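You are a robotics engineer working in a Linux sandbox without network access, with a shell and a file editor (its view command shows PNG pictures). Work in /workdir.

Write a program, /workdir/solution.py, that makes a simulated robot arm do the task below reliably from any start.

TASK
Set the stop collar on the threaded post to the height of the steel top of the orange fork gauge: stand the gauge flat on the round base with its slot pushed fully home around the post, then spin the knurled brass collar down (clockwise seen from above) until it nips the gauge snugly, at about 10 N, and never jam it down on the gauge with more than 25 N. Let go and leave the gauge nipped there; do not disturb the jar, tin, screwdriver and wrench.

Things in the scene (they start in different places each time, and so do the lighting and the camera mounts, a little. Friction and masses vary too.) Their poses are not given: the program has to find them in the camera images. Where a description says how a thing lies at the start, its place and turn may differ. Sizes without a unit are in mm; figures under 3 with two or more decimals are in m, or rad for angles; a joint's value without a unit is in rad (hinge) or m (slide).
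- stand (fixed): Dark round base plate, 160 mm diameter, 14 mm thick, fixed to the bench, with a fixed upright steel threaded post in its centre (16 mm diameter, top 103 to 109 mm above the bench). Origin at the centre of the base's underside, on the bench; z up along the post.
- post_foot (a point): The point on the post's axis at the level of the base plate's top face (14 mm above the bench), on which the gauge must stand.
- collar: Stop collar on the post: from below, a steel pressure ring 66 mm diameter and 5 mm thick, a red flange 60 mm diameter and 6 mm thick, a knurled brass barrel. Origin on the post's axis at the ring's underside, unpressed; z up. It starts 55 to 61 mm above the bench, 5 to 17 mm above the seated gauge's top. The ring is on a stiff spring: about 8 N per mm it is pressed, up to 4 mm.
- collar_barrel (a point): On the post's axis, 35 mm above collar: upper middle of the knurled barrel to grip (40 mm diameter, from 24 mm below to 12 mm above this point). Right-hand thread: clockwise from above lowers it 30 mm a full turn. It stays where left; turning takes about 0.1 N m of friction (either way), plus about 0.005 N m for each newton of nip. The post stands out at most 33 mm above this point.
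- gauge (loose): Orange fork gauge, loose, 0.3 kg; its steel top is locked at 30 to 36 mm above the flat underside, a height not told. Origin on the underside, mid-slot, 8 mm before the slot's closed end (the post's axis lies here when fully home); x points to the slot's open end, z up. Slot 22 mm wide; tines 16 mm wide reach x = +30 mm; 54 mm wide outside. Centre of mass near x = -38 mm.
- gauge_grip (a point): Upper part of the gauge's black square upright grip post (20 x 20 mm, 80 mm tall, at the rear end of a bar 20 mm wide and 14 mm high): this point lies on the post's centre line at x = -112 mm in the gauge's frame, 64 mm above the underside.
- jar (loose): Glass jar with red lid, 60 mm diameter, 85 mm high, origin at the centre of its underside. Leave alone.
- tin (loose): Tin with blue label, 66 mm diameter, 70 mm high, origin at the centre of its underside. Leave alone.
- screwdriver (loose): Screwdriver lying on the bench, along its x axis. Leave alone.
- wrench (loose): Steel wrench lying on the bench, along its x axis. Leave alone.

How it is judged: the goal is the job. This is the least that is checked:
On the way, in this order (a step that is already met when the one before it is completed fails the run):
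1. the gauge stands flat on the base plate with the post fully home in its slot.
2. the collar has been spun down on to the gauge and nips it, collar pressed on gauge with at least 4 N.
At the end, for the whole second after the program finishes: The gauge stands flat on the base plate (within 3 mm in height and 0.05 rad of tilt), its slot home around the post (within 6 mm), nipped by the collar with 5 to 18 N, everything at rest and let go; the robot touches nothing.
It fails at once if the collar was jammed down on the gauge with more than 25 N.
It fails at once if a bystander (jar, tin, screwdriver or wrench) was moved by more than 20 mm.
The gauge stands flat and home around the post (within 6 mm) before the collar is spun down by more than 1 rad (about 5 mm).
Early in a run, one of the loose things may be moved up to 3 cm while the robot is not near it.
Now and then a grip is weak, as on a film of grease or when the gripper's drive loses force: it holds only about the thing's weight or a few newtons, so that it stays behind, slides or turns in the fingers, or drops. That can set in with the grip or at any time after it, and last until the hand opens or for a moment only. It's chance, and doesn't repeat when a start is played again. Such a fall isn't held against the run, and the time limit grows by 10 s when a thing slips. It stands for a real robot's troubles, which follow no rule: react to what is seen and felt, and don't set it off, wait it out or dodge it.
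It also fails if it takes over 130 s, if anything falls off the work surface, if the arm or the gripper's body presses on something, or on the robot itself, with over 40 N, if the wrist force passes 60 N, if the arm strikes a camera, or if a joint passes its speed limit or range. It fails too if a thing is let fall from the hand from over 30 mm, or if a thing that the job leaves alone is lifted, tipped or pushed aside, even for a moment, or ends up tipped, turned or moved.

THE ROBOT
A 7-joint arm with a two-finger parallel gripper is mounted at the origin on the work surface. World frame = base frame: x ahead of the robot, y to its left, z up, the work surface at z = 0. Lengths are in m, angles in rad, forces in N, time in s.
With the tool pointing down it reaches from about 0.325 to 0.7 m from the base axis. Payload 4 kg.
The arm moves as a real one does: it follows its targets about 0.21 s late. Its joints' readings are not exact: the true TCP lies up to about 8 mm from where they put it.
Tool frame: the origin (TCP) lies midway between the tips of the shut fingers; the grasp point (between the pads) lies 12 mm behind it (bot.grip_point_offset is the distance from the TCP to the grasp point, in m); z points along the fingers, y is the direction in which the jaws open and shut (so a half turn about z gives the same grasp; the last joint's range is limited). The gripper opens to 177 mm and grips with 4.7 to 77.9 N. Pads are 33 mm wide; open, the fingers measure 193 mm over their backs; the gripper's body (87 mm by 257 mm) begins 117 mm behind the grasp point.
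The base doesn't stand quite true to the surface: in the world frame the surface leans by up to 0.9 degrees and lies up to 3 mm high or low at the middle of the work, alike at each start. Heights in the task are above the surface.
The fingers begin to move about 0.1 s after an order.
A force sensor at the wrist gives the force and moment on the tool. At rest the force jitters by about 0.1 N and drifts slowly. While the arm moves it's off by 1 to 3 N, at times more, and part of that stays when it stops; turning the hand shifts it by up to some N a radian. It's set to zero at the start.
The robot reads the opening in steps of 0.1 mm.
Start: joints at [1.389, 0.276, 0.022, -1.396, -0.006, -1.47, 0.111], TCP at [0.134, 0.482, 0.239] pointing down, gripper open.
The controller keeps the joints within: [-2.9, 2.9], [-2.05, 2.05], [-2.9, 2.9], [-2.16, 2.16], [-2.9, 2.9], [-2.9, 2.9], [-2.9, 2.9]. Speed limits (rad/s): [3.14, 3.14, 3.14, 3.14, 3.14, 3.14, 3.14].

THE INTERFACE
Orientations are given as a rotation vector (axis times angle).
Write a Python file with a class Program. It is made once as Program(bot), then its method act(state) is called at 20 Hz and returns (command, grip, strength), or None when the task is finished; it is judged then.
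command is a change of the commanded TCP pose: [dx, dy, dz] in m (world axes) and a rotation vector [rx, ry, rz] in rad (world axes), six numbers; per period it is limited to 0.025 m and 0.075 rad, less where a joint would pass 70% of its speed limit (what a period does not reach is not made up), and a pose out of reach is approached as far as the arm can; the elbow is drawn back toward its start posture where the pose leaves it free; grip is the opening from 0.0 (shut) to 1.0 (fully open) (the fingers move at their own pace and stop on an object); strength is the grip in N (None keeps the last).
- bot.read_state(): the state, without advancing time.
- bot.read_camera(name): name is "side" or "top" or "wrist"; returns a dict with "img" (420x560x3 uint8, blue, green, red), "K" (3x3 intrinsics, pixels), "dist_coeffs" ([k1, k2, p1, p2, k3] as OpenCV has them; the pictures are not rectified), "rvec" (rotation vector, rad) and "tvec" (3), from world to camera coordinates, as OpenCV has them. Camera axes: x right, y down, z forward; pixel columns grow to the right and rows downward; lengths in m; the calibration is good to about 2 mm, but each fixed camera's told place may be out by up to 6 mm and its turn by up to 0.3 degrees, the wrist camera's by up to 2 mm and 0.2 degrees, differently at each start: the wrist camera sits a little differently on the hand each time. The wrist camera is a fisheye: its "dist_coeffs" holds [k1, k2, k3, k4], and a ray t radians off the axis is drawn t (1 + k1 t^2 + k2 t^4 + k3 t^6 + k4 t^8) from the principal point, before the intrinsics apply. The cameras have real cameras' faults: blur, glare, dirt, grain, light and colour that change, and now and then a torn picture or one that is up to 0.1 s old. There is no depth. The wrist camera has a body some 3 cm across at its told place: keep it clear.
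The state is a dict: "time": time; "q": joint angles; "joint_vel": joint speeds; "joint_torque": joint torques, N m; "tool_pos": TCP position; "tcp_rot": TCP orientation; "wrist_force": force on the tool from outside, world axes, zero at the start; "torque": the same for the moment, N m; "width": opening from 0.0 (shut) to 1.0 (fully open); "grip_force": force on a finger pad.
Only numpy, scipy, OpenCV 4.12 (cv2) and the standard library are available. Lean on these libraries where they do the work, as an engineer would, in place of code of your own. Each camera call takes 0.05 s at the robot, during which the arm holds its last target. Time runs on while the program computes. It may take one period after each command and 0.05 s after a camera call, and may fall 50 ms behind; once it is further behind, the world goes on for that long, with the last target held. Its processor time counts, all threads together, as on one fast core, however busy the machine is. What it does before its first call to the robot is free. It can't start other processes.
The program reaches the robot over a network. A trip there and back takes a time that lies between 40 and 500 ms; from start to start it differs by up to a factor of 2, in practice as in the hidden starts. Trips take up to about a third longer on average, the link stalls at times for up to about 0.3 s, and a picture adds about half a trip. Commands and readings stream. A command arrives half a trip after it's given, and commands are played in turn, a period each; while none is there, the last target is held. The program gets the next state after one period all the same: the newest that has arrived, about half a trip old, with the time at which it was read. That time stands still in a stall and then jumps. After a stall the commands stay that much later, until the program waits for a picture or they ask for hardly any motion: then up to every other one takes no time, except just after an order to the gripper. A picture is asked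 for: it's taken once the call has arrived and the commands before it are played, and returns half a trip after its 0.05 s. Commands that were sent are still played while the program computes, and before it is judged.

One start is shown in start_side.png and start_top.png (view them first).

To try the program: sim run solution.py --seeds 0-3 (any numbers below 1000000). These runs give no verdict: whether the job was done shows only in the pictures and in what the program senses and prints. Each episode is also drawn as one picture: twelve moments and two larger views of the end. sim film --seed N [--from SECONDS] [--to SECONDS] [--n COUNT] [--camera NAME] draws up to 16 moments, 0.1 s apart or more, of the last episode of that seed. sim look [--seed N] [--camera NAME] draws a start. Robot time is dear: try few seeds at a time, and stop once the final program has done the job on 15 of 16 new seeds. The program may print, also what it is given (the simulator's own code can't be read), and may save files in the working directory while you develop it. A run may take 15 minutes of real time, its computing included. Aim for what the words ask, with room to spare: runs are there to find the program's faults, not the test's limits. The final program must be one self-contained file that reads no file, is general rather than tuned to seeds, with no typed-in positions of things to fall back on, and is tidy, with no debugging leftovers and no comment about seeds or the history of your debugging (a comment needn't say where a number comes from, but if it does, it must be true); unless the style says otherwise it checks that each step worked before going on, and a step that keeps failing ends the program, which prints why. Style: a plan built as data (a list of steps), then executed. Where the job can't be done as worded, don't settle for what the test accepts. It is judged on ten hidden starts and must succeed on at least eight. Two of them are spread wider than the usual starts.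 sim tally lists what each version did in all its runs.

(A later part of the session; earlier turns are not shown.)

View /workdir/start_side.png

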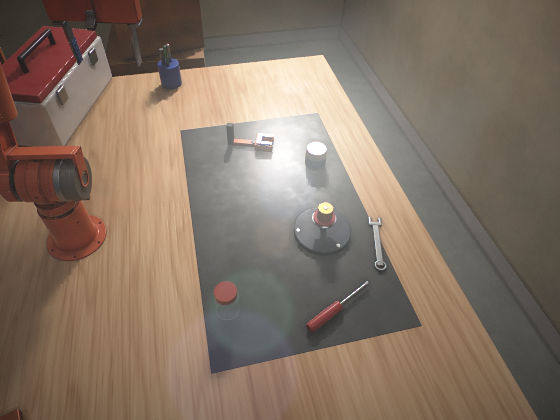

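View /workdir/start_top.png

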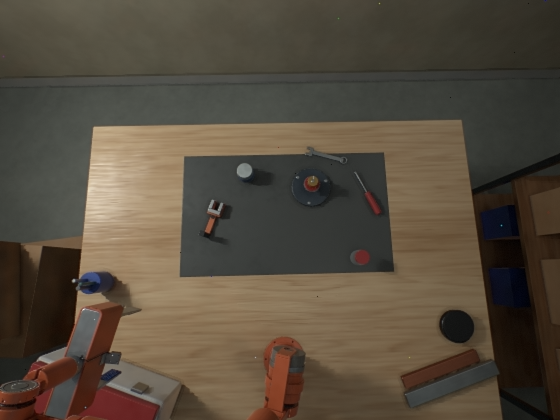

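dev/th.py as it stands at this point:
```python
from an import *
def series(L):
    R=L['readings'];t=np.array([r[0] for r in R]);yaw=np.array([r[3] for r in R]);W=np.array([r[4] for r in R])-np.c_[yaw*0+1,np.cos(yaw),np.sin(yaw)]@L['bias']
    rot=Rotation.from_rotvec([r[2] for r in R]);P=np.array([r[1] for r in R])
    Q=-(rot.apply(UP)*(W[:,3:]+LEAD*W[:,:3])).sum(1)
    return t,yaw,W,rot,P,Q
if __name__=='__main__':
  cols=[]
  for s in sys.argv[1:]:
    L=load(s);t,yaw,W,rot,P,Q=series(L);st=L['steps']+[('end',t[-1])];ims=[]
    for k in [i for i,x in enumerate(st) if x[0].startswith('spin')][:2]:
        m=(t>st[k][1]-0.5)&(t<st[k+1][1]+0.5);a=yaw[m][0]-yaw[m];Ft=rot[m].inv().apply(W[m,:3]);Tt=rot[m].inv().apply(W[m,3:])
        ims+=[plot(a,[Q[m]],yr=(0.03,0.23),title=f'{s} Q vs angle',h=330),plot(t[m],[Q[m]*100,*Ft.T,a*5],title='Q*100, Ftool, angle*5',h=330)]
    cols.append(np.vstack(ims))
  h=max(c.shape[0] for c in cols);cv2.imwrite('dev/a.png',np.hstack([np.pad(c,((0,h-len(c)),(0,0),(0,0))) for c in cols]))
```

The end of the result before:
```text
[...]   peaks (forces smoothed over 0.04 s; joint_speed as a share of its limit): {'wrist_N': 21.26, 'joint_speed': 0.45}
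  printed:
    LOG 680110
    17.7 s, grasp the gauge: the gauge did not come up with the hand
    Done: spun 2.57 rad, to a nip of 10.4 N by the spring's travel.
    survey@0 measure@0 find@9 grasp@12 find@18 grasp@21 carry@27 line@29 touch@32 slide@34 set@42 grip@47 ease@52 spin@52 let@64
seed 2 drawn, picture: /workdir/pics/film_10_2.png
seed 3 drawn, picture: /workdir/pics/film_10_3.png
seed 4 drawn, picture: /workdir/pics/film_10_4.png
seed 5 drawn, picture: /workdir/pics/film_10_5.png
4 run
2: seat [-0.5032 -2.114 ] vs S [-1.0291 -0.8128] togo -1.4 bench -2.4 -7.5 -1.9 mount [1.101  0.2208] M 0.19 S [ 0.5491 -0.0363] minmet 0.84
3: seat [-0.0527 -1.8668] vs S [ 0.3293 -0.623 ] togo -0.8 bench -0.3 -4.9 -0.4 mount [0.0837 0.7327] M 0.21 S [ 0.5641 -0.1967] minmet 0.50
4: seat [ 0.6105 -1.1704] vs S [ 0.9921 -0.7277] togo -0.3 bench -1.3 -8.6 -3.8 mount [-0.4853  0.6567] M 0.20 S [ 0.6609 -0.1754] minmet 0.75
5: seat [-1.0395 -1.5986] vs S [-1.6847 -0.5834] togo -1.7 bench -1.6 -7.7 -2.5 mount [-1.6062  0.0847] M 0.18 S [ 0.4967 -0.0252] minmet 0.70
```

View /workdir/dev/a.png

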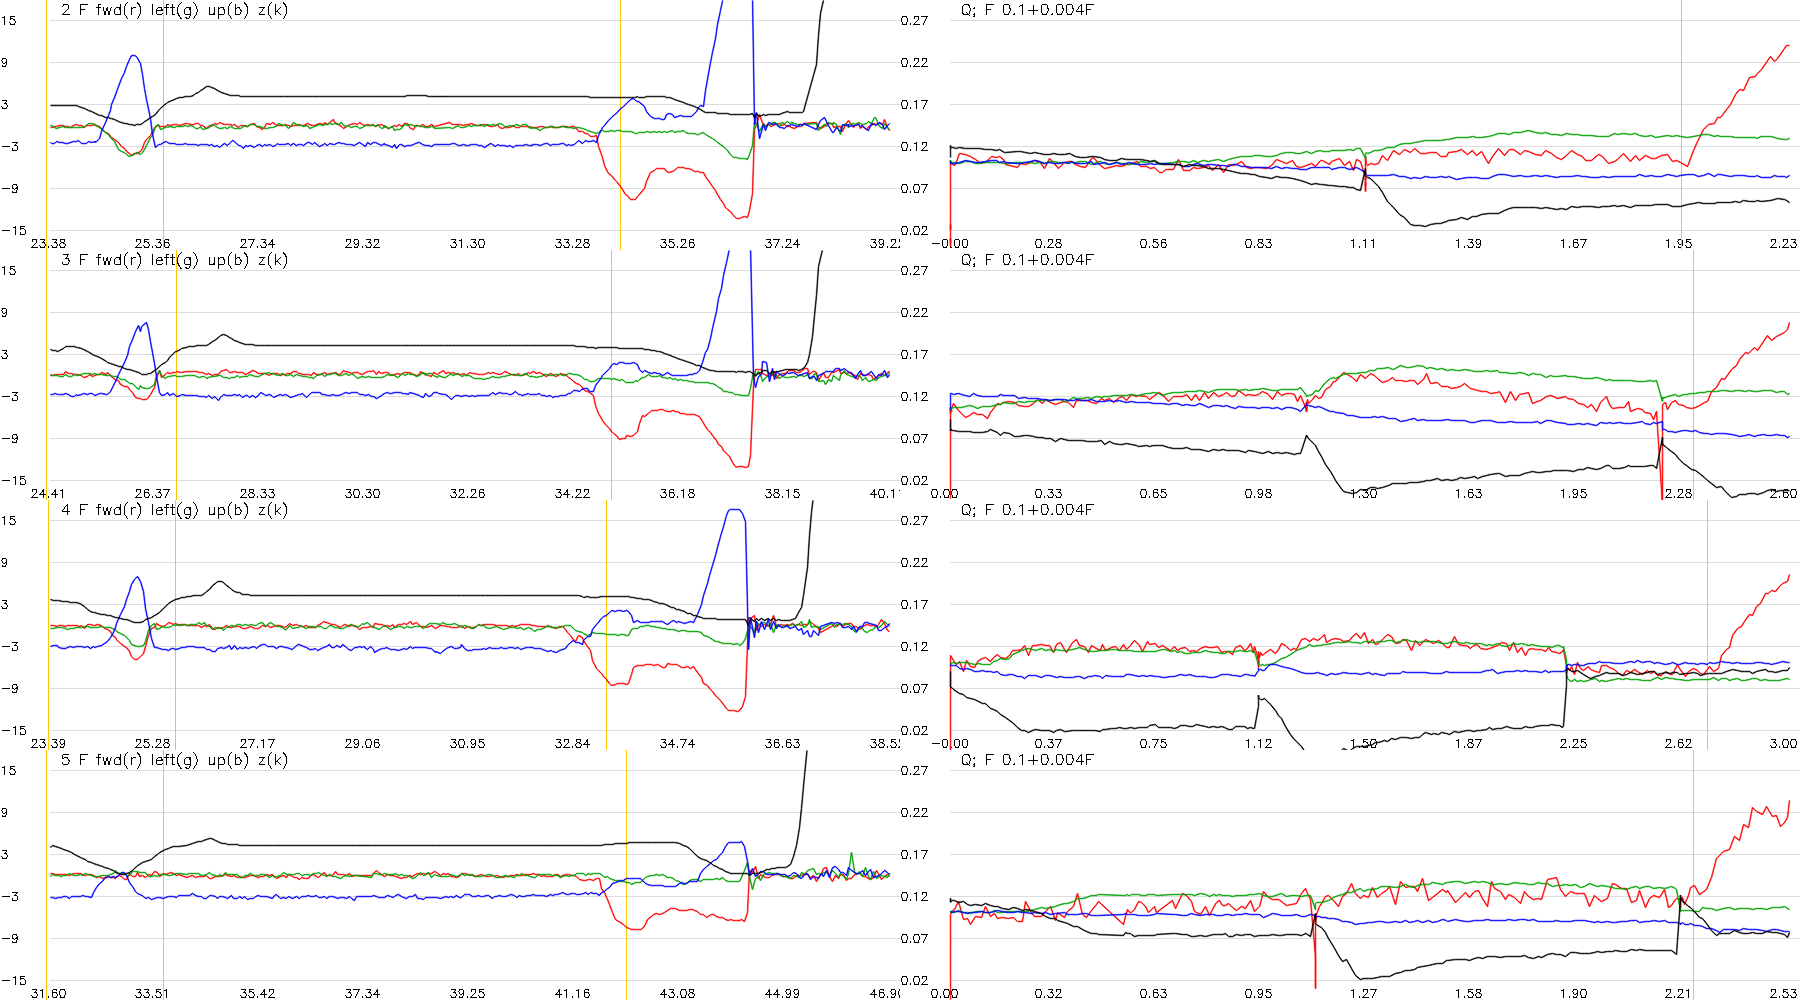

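```bash
cd /workdir; cat > dev/t8.py <<'E'
from th import *
for s in sys.argv[1:]:
    L=load(s);g=L['grasp the gauge'];l=L['line up'];T=L['touch the plate'];G=L['find the gauge']['gauge']
    print(s,'gauge',G[:2,3],'S',g['collar'][:2],'depth %.1f %.1f'%(g['in_hand'][2,3]*1e3,l['in_hand'][2,3]*1e3),'inhand xy',g['in_hand'][:2,3]*1e3,l['in_hand'][:2,3]*1e3,'tcp grasp %.1f touch-14 %.1f'%((g['bench']+g['in_hand'][2,3])*1e3,(T['bench']+l['in_hand'][2,3])*1e3))
for s in sys.argv[1:]:
    L=load(s);t,yaw,W,rot,P,Q=series(L);st=L['steps']+[('end',t[-1])];w=-np.gradient(yaw,t);Ft=rot.inv().apply(W[:,:3]);Tt=rot.inv().apply(W[:,3:])
    k=[i for i,x in enumerate(st) if x[0].startswith('spin')][0];m=(t>st[k][1])&(t<st[k+1][1]);a=yaw[m].min()-yaw;f=m&(w>0.1)&(a<-0.33)
    print(s,'raw %.4f'%Q[f].std(),'noise %.4f'%(np.diff(Q[f]).std()/1.41))
    for n,X in (('Fw',W[:,:2]),('Tw',W[:,3:5]),('Ft',Ft[:,:2]),('Fz',W[:,2:3]),('Fw,Fz',W[:,:3]),('Tw,Tt',np.c_[W[:,3:5],Tt[:,:2]]),('Tw,Tt,Fz',np.c_[W[:,3:5],Tt[:,:2],W[:,2]])):
        A=np.c_[Q*0+1,X][f];x=np.linalg.lstsq(A,Q[f],rcond=None)[0];print('   ',n,'%.4f'%(Q[f]-A@x).std(),x)
E
python3 dev/t8.py 0 1 2 3 4 5; sim film --seed 5 --from 14 --to 21 --n 8 --camera wrist
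```

```text
0 gauge [0.5241 0.1507] S [ 0.6574 -0.0212] depth 47.5 48.2 inhand xy [ -0.8915 113.3605] [  0.2446 109.1469] tcp grasp 45.9 touch-14 46.3
1 gauge [0.5546 0.3159] S [ 0.559  -0.0679] depth 50.5 52.0 inhand xy [   1.0361 -112.6543] [   0.0446 -113.4966] tcp grasp 45.5 touch-14 48.4
2 gauge [0.5451 0.1754] S [ 0.5491 -0.0363] depth 51.2 48.0 inhand xy [ -1.8618 114.3975] [ -0.5895 113.0347] tcp grasp 43.7 touch-14 46.1
3 gauge [0.6386 0.1278] S [ 0.5641 -0.1967] depth 50.2 49.2 inhand xy [  -0.164  -112.4158] [   0.2221 -111.9902] tcp grasp 45.4 touch-14 48.8
4 gauge [0.6071 0.1281] S [ 0.6609 -0.1754] depth 52.9 50.1 inhand xy [  -1.379  -112.8076] [  -0.6012 -111.6422] tcp grasp 44.3 touch-14 46.3
5 gauge [0.3676 0.3204] S [ 0.4967 -0.0252] depth 48.3 46.4 inhand xy [ -2.7459 114.8509] [ -0.8825 112.5462] tcp grasp 40.6 touch-14 44.0
0 raw 0.0059 noise 0.0035
    Fw 0.0039 [ 0.1058  0.0017 -0.0013]
    Tw 0.0038 [ 0.1041 -0.0052 -0.0073]
    Ft 0.0042 [0.105  0.0007 0.0018]
    Fz 0.0043 [ 0.1019 -0.0009]
    Fw,Fz 0.0039 [ 0.1061  0.0018 -0.0014  0.0001]
    Tw,Tt 0.0036 [ 0.103   0.001  -0.0059 -0.0034 -0.0013]
    Tw,Tt,Fz 0.0035 [ 0.1042  0.0045 -0.011  -0.0024 -0.0032  0.0005]
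1 raw 0.0090 noise 0.0045
    Fw 0.0067 [0.1049 0.0012 0.0023]
    Tw 0.0064 [ 0.1072  0.0095 -0.004 ]
    Ft 0.0066 [ 0.1057  0.0022 -0.0008]
    Fz 0.0080 [0.1004 0.0005]
    Fw,Fz 0.0066 [ 0.108   0.001   0.0053 -0.0006]
    Tw,Tt 0.0063 [ 0.107   0.0055 -0.001   0.0012  0.0044]
    Tw,Tt,Fz 0.0057 [ 0.1182  0.0301  0.0067 -0.0003  0.0087 -0.0014]
2 raw 0.0072 noise 0.0038
    Fw 0.0052 [0.0975 0.0017 0.0005]
    Tw 0.0053 [ 0.0969  0.0034 -0.0087]
    Ft 0.0050 [0.0971 0.0009 0.0011]
    Fz 0.0055 [ 0.0987 -0.0006]
    Fw,Fz 0.0052 [ 0.0978  0.0016  0.001  -0.0002]
    Tw,Tt 0.0041 [ 0.0999  0.027   0.0491 -0.0504  0.032 ]
    Tw,Tt,Fz 0.0041 [ 0.1005  0.0274  0.0493 -0.0495  0.0319 -0.0002]
3 raw 0.0119 noise 0.0036
    Fw 0.0076 [0.0873 0.0039 0.0026]
    Tw 0.0067 [ 0.0923  0.0059 -0.0148]
    Ft 0.0052 [0.0891 0.0032 0.0044]
    Fz 0.0088 [ 0.0979 -0.0015]
    Fw,Fz 0.0069 [ 0.0783  0.0005  0.003  -0.0026]
    Tw,Tt 0.0037 [ 0.0907  0.0029 -0.0067 -0.0189  0.0032]
    Tw,Tt,Fz 0.0036 [ 0.0896  0.0034 -0.0056 -0.0184  0.0022 -0.0004]
4 raw 0.0129 noise 0.0041
    Fw 0.0051 [ 0.1039  0.0027 -0.0012]
    Tw 0.0048 [ 0.1    -0.009  -0.0077]
    Ft 0.0083 [0.1013 0.003  0.0026]
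    Fz 0.0046 [ 0.0853 -0.0017]
    Fw,Fz 0.0045 [ 0.09    0.0007 -0.     -0.0013]
    Tw,Tt 0.0045 [ 0.1052  0.0034 -0.01   -0.0047  0.0034]
    Tw,Tt,Fz 0.0043 [ 0.0941  0.0001 -0.0049 -0.0026  0.0019 -0.0008]
5 raw 0.0123 noise 0.0069
    Fw 0.0079 [ 0.0989  0.001  -0.0061]
    Tw 0.0079 [ 0.0977 -0.0129 -0.0045]
    Ft 0.0083 [0.0967 0.0028 0.0016]
    Fz 0.0085 [ 0.1006 -0.0015]
    Fw,Fz 0.0079 [ 0.099   0.0009 -0.0059 -0.0001]
    Tw,Tt 0.0077 [ 0.0978 -0.0105  0.0122 -0.0141  0.0094]
    Tw,Tt,Fz 0.0077 [ 0.0967 -0.0156  0.0131 -0.0174  0.0097  0.0006]
picture: /workdir/pics/part_0_5.png
```

View /workdir/pics/part_0_5.png

```bash
cd /workdir; cat > dev/t9.py <<'E'
from th import *
ims=[]
for s in (2,3,4,5):
    L=load(s);t,yaw,W,rot,P,Q=series(L);st=L['steps']+[('end',t[-1])];C=L['cmds'];ct=np.array([c[0] for c in C]);cp=np.array([c[1] for c in C]);q=np.array([c[3] for c in C])
    k=[i for i,x in enumerate(st) if x[0].startswith('spin')][0];m=(t>st[k][1])&(t<st[k+1][1]);cm=(ct>st[k][1])&(ct<st[k+1][1])
    ims.append(np.hstack([plot(t[m],[*W[m,:3].T,(Q[m]-.1)*300],yr=(-30,20),title=f'{s} F world, Q'),plot(ct[cm],list((q[cm,:6]-q[cm,:6][0]).T[[0,1,2,3,5]]),title='q1 q2 q3 q4 q6')]))
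cv2.imwrite('dev/a.png',np.vstack(ims))
L=load(3);fits(L);sheet(L,name='b')
E
python3 dev/t9.py
```

View /workdir/dev/a.png

View /workdir/dev/b.png

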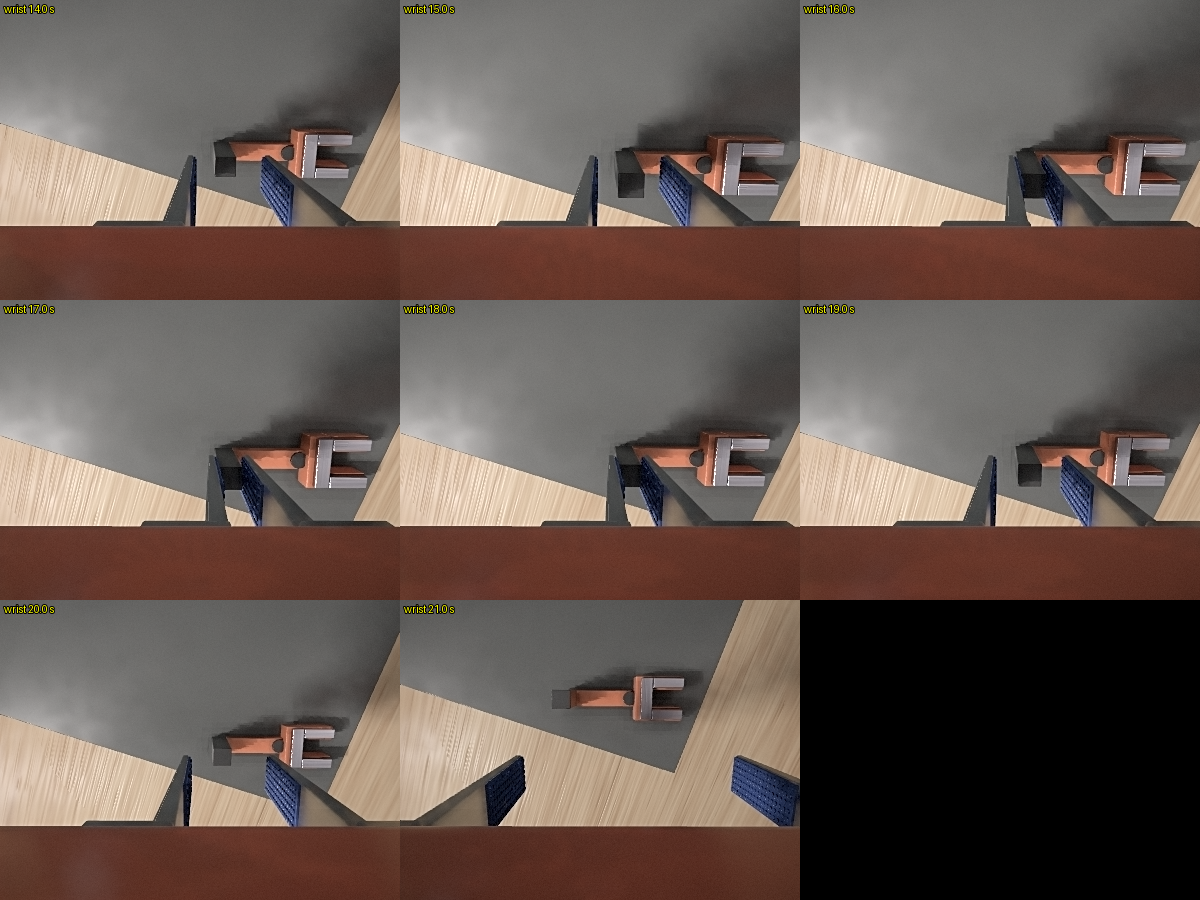

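```text
1 6.3 [ 0.5634 -0.1963  0.058 ] d [ 0.4785 -0.8896 -0.0397] 1.0 tcp [ 0.5677 -0.2049  0.1467]
2 10.2 [ 0.5648 -0.1967  0.0578] d [-0.4031 -0.5659 -0.1737] 0.99 tcp [ 0.5627 -0.1963  0.1456]
2 10.2 [ 0.5641 -0.1967  0.0577  0.0001  0.0007] d [-0.7565 -0.0866 -0.1106  0.0837  0.7327] 0.99 tcp [ 0.5627 -0.1963  0.1456]
3 13.4 [ 0.6386  0.1278 -0.0003 -0.126  -0.0001] d [-0.3096  1.3174 -0.0202 31.0623 -0.0915] 0.86 tcp [0.5756 0.1925 0.1398]
3 13.4 [ 0.6211  0.1304 -0.0002 -0.1203 -0.    ] d [  -0.3697   -1.5702    0.0394 -120.2822   -0.0278] 0.42 tcp [0.5756 0.1925 0.1398]
4 17.8 [ 0.6394  0.1281 -0.0049 -0.1297 -0.0007] d [ 0.4314  0.1074 -4.2118 -4.7955 -0.652 ] 0.88 tcp [0.5279 0.142  0.0454]
4 17.8 [ 0.6401  0.1286 -0.007  -0.1305 -0.0003] d [ 1.0652  0.6269  1.6315 -5.6143 -0.3165] 0.77 tcp [0.5279 0.142  0.0454]
4 17.8 [ 0.6405  0.129  -0.0089 -0.1326  0.0004] d [ 1.4678  0.9601  7.7822 -7.7281  0.3526] 0.7 tcp [0.5279 0.142  0.0454]
5 22.4 [ 0.4873 -0.1046  0.0201 -0.8817 -0.0008] d [-0.5692  0.0791  0.9899 -2.2913 -0.7978] 0.98 tcp [ 0.4156 -0.0185  0.0693]
5 22.4 [ 0.4879 -0.1046  0.0183 -0.8816 -0.0005] d [ 0.0846  0.0543  7.1753 -2.1478 -0.4518] 0.95 tcp [ 0.4156 -0.0185  0.0693]
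5 22.4 [ 0.4886 -0.1046  0.0158 -0.8841  0.0003] d [ 0.802   0.0236 12.7248 -4.7071  0.2742] 0.83 tcp [ 0.4156 -0.0185  0.0693]
6 40.7 [ 0.5629 -0.1972  0.0578] d [-1.2018 -0.4986  0.0834] 0.99 tcp [ 0.5533 -0.0896  0.14  ]
6 40.7 [ 0.5644 -0.1961  0.0137 -0.8796 -0.    ] d [-0.5045  1.5939  0.0286  3.5447 -0.0171] 0.93 tcp [ 0.5533 -0.0896  0.14  ]
7 46.3 [ 0.5641 -0.1971  0.0581] d [-0.0371 -0.3302  0.396 ] 1.0 tcp [ 0.5641 -0.1968  0.1349]
8 53.3 [ 0.5643 -0.1968  0.0525] d [ 0.2293  0.2376 -0.4404] 0.96 tcp [ 0.5679 -0.1961  0.0745]
9 58.4 [ 0.5644 -0.1971  0.0477] d [ 0.3345 -0.0411  0.0487] 0.5 tcp [ 0.5668 -0.2001  0.0693]
10 61.0 [ 0.5641 -0.1971  0.0458] d [ 0.067  -0.0462  0.0447] 0.68 tcp [ 0.5656 -0.2009  0.0675]
11 63.8 [ 0.564  -0.1969  0.0453] d [-0.1028  0.1304 -0.1877] 0.97 tcp [ 0.5678 -0.1972  0.1349]
```

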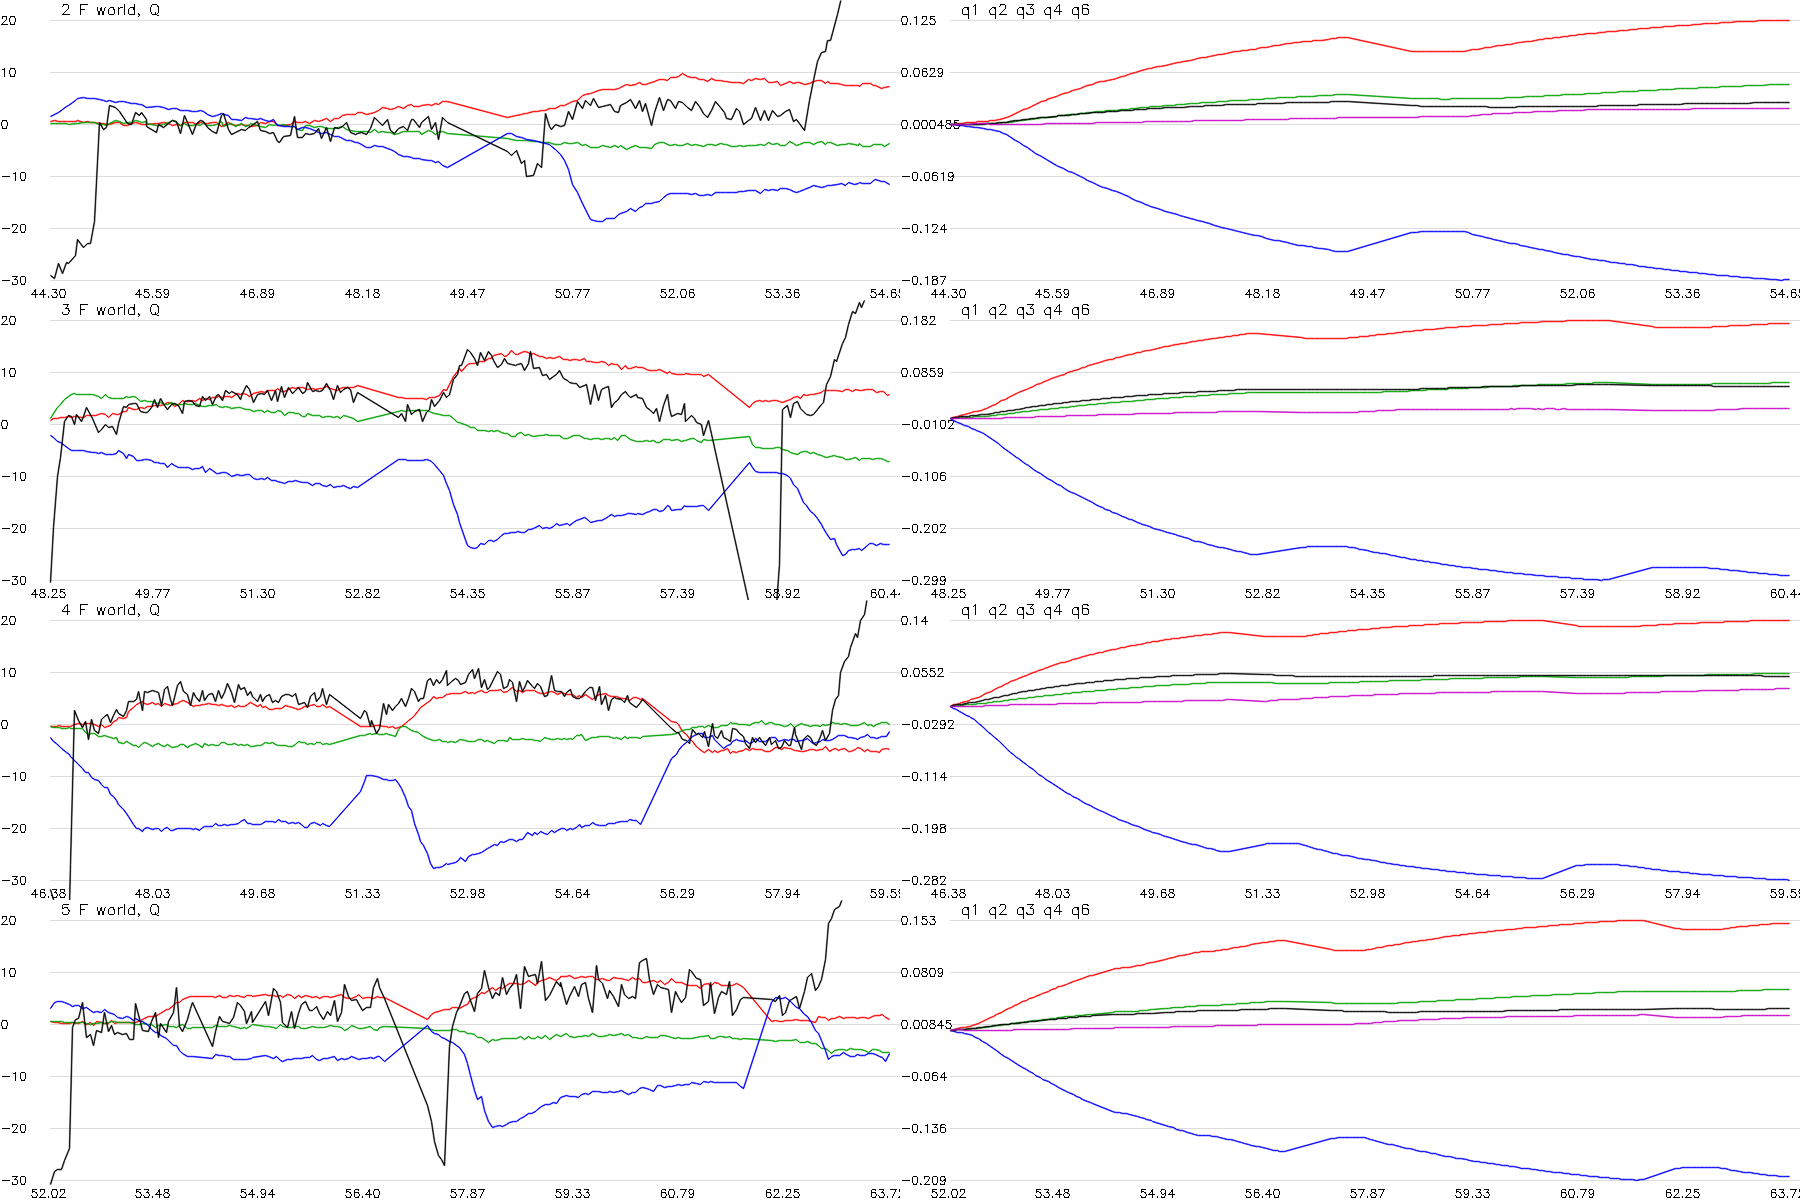

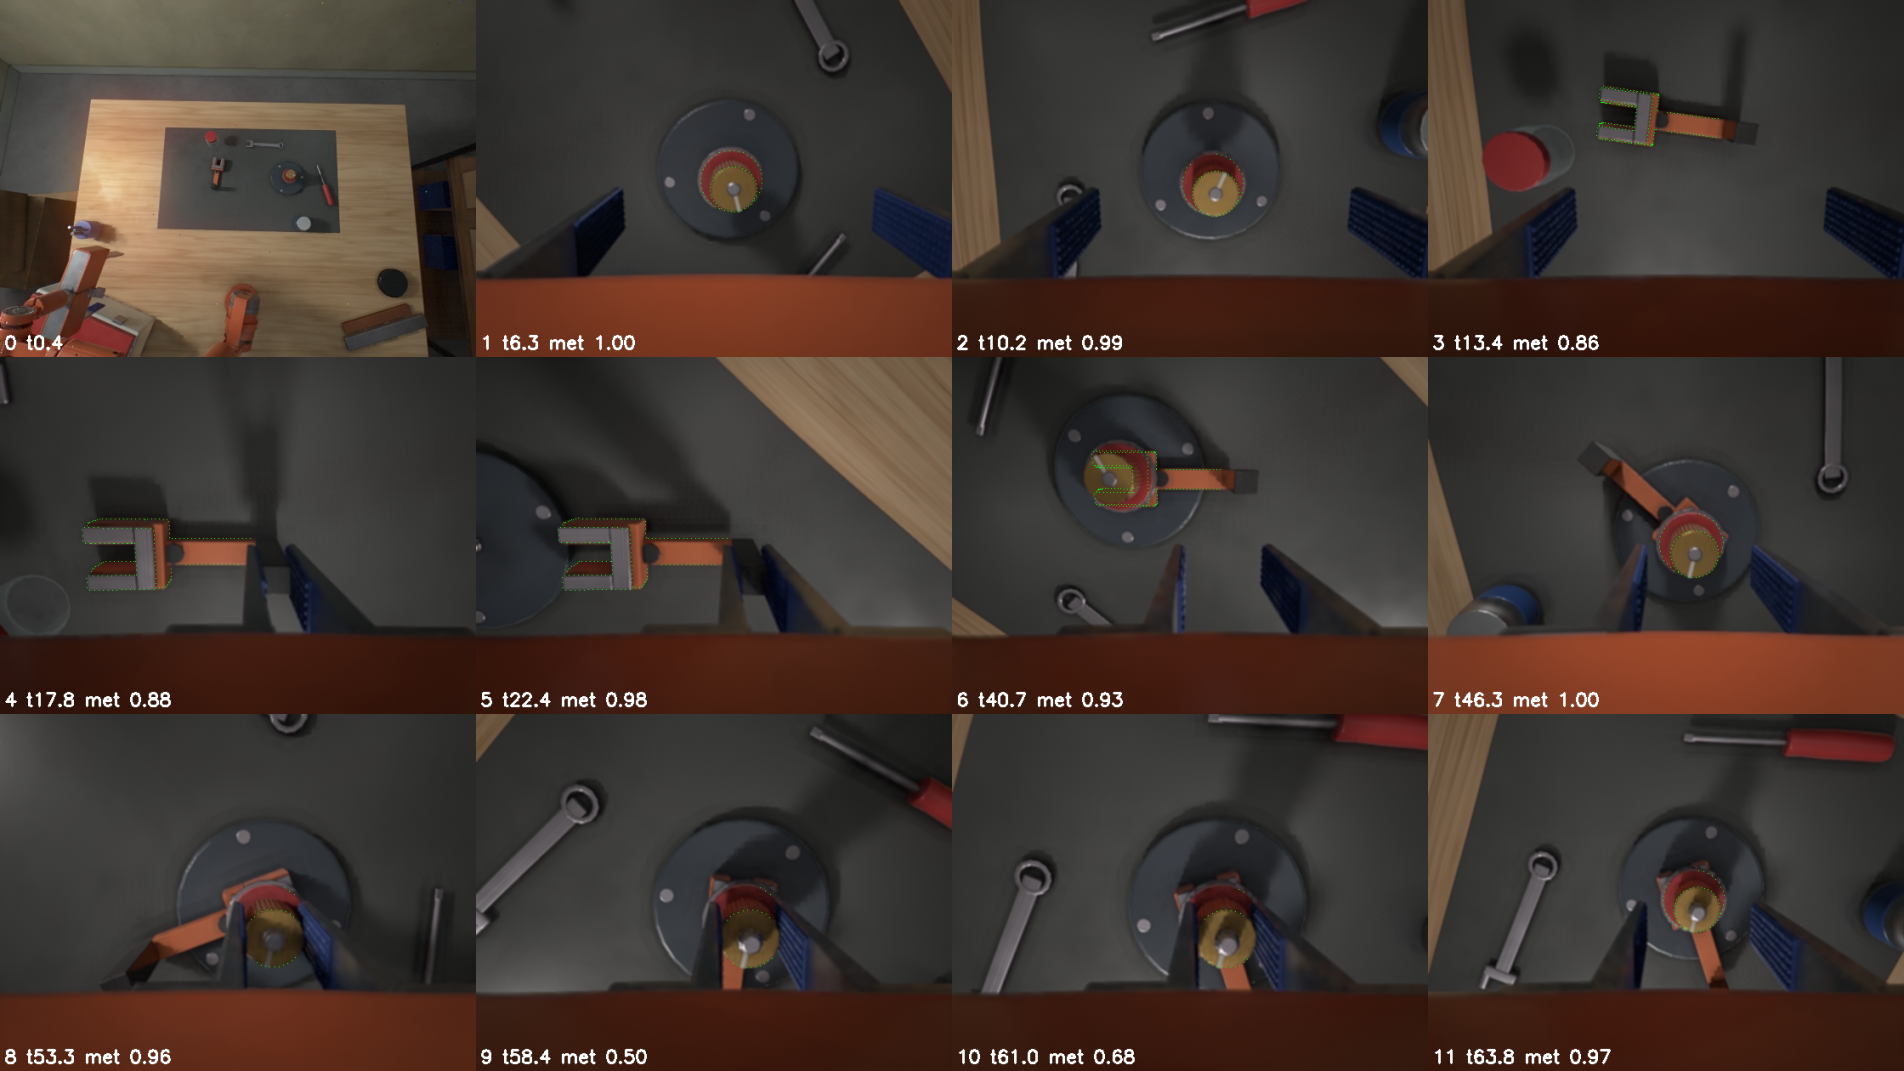

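```bash
cd /workdir; cat > dev/t10.py <<'E'
from th import *
ims=[]
for s in sys.argv[1:]:
    L=load(s);t,yaw,W,rot,P,Q=series(L);st=L['steps']+[('end',t[-1])];C=L['cmds'];ct=np.array([c[0] for c in C]);cp=np.array([c[1] for c in C]);op=np.array([r[5] for r in L['readings']])
    k=[i for i,x in enumerate(st) if x[0].startswith('spin')][0];t1=st[k][1];S=L['grip the collar']['collar'];m=(t>t1-5)&(t<t1+1)
    a=plot(t[m],[*((P[m]-S)[:,:2].T*1e3),(P[m,2]-S[2]-0.023)*1e2,op[m]*100-4,np.interp(t[m],ct,cp[:,0]-S[0])*1e3],yr=(-6,6),title=f'{s} x y z/10 open cmdx',h=250)
    k=[i for i,x in enumerate(st) if x[0].startswith('carry')][-1];t1=st[k][1];G=RigidTransform.from_matrix(L['find the gauge']['gauge']);S=G.apply([-.112,0,.046]);m=(t>t1-6)&(t<t1)
    ims.append(np.hstack([a,plot(t[m],[*((P[m]-S)[:,:2].T*1e3),(P[m,2]-S[2])*1e2,op[m]*100-2],yr=(-6,6),title='gauge',h=250)]))
cv2.imwrite('dev/a.png',np.vstack(ims))
E
python3 dev/t10.py 2 3 4 5
```

View /workdir/dev/a.png

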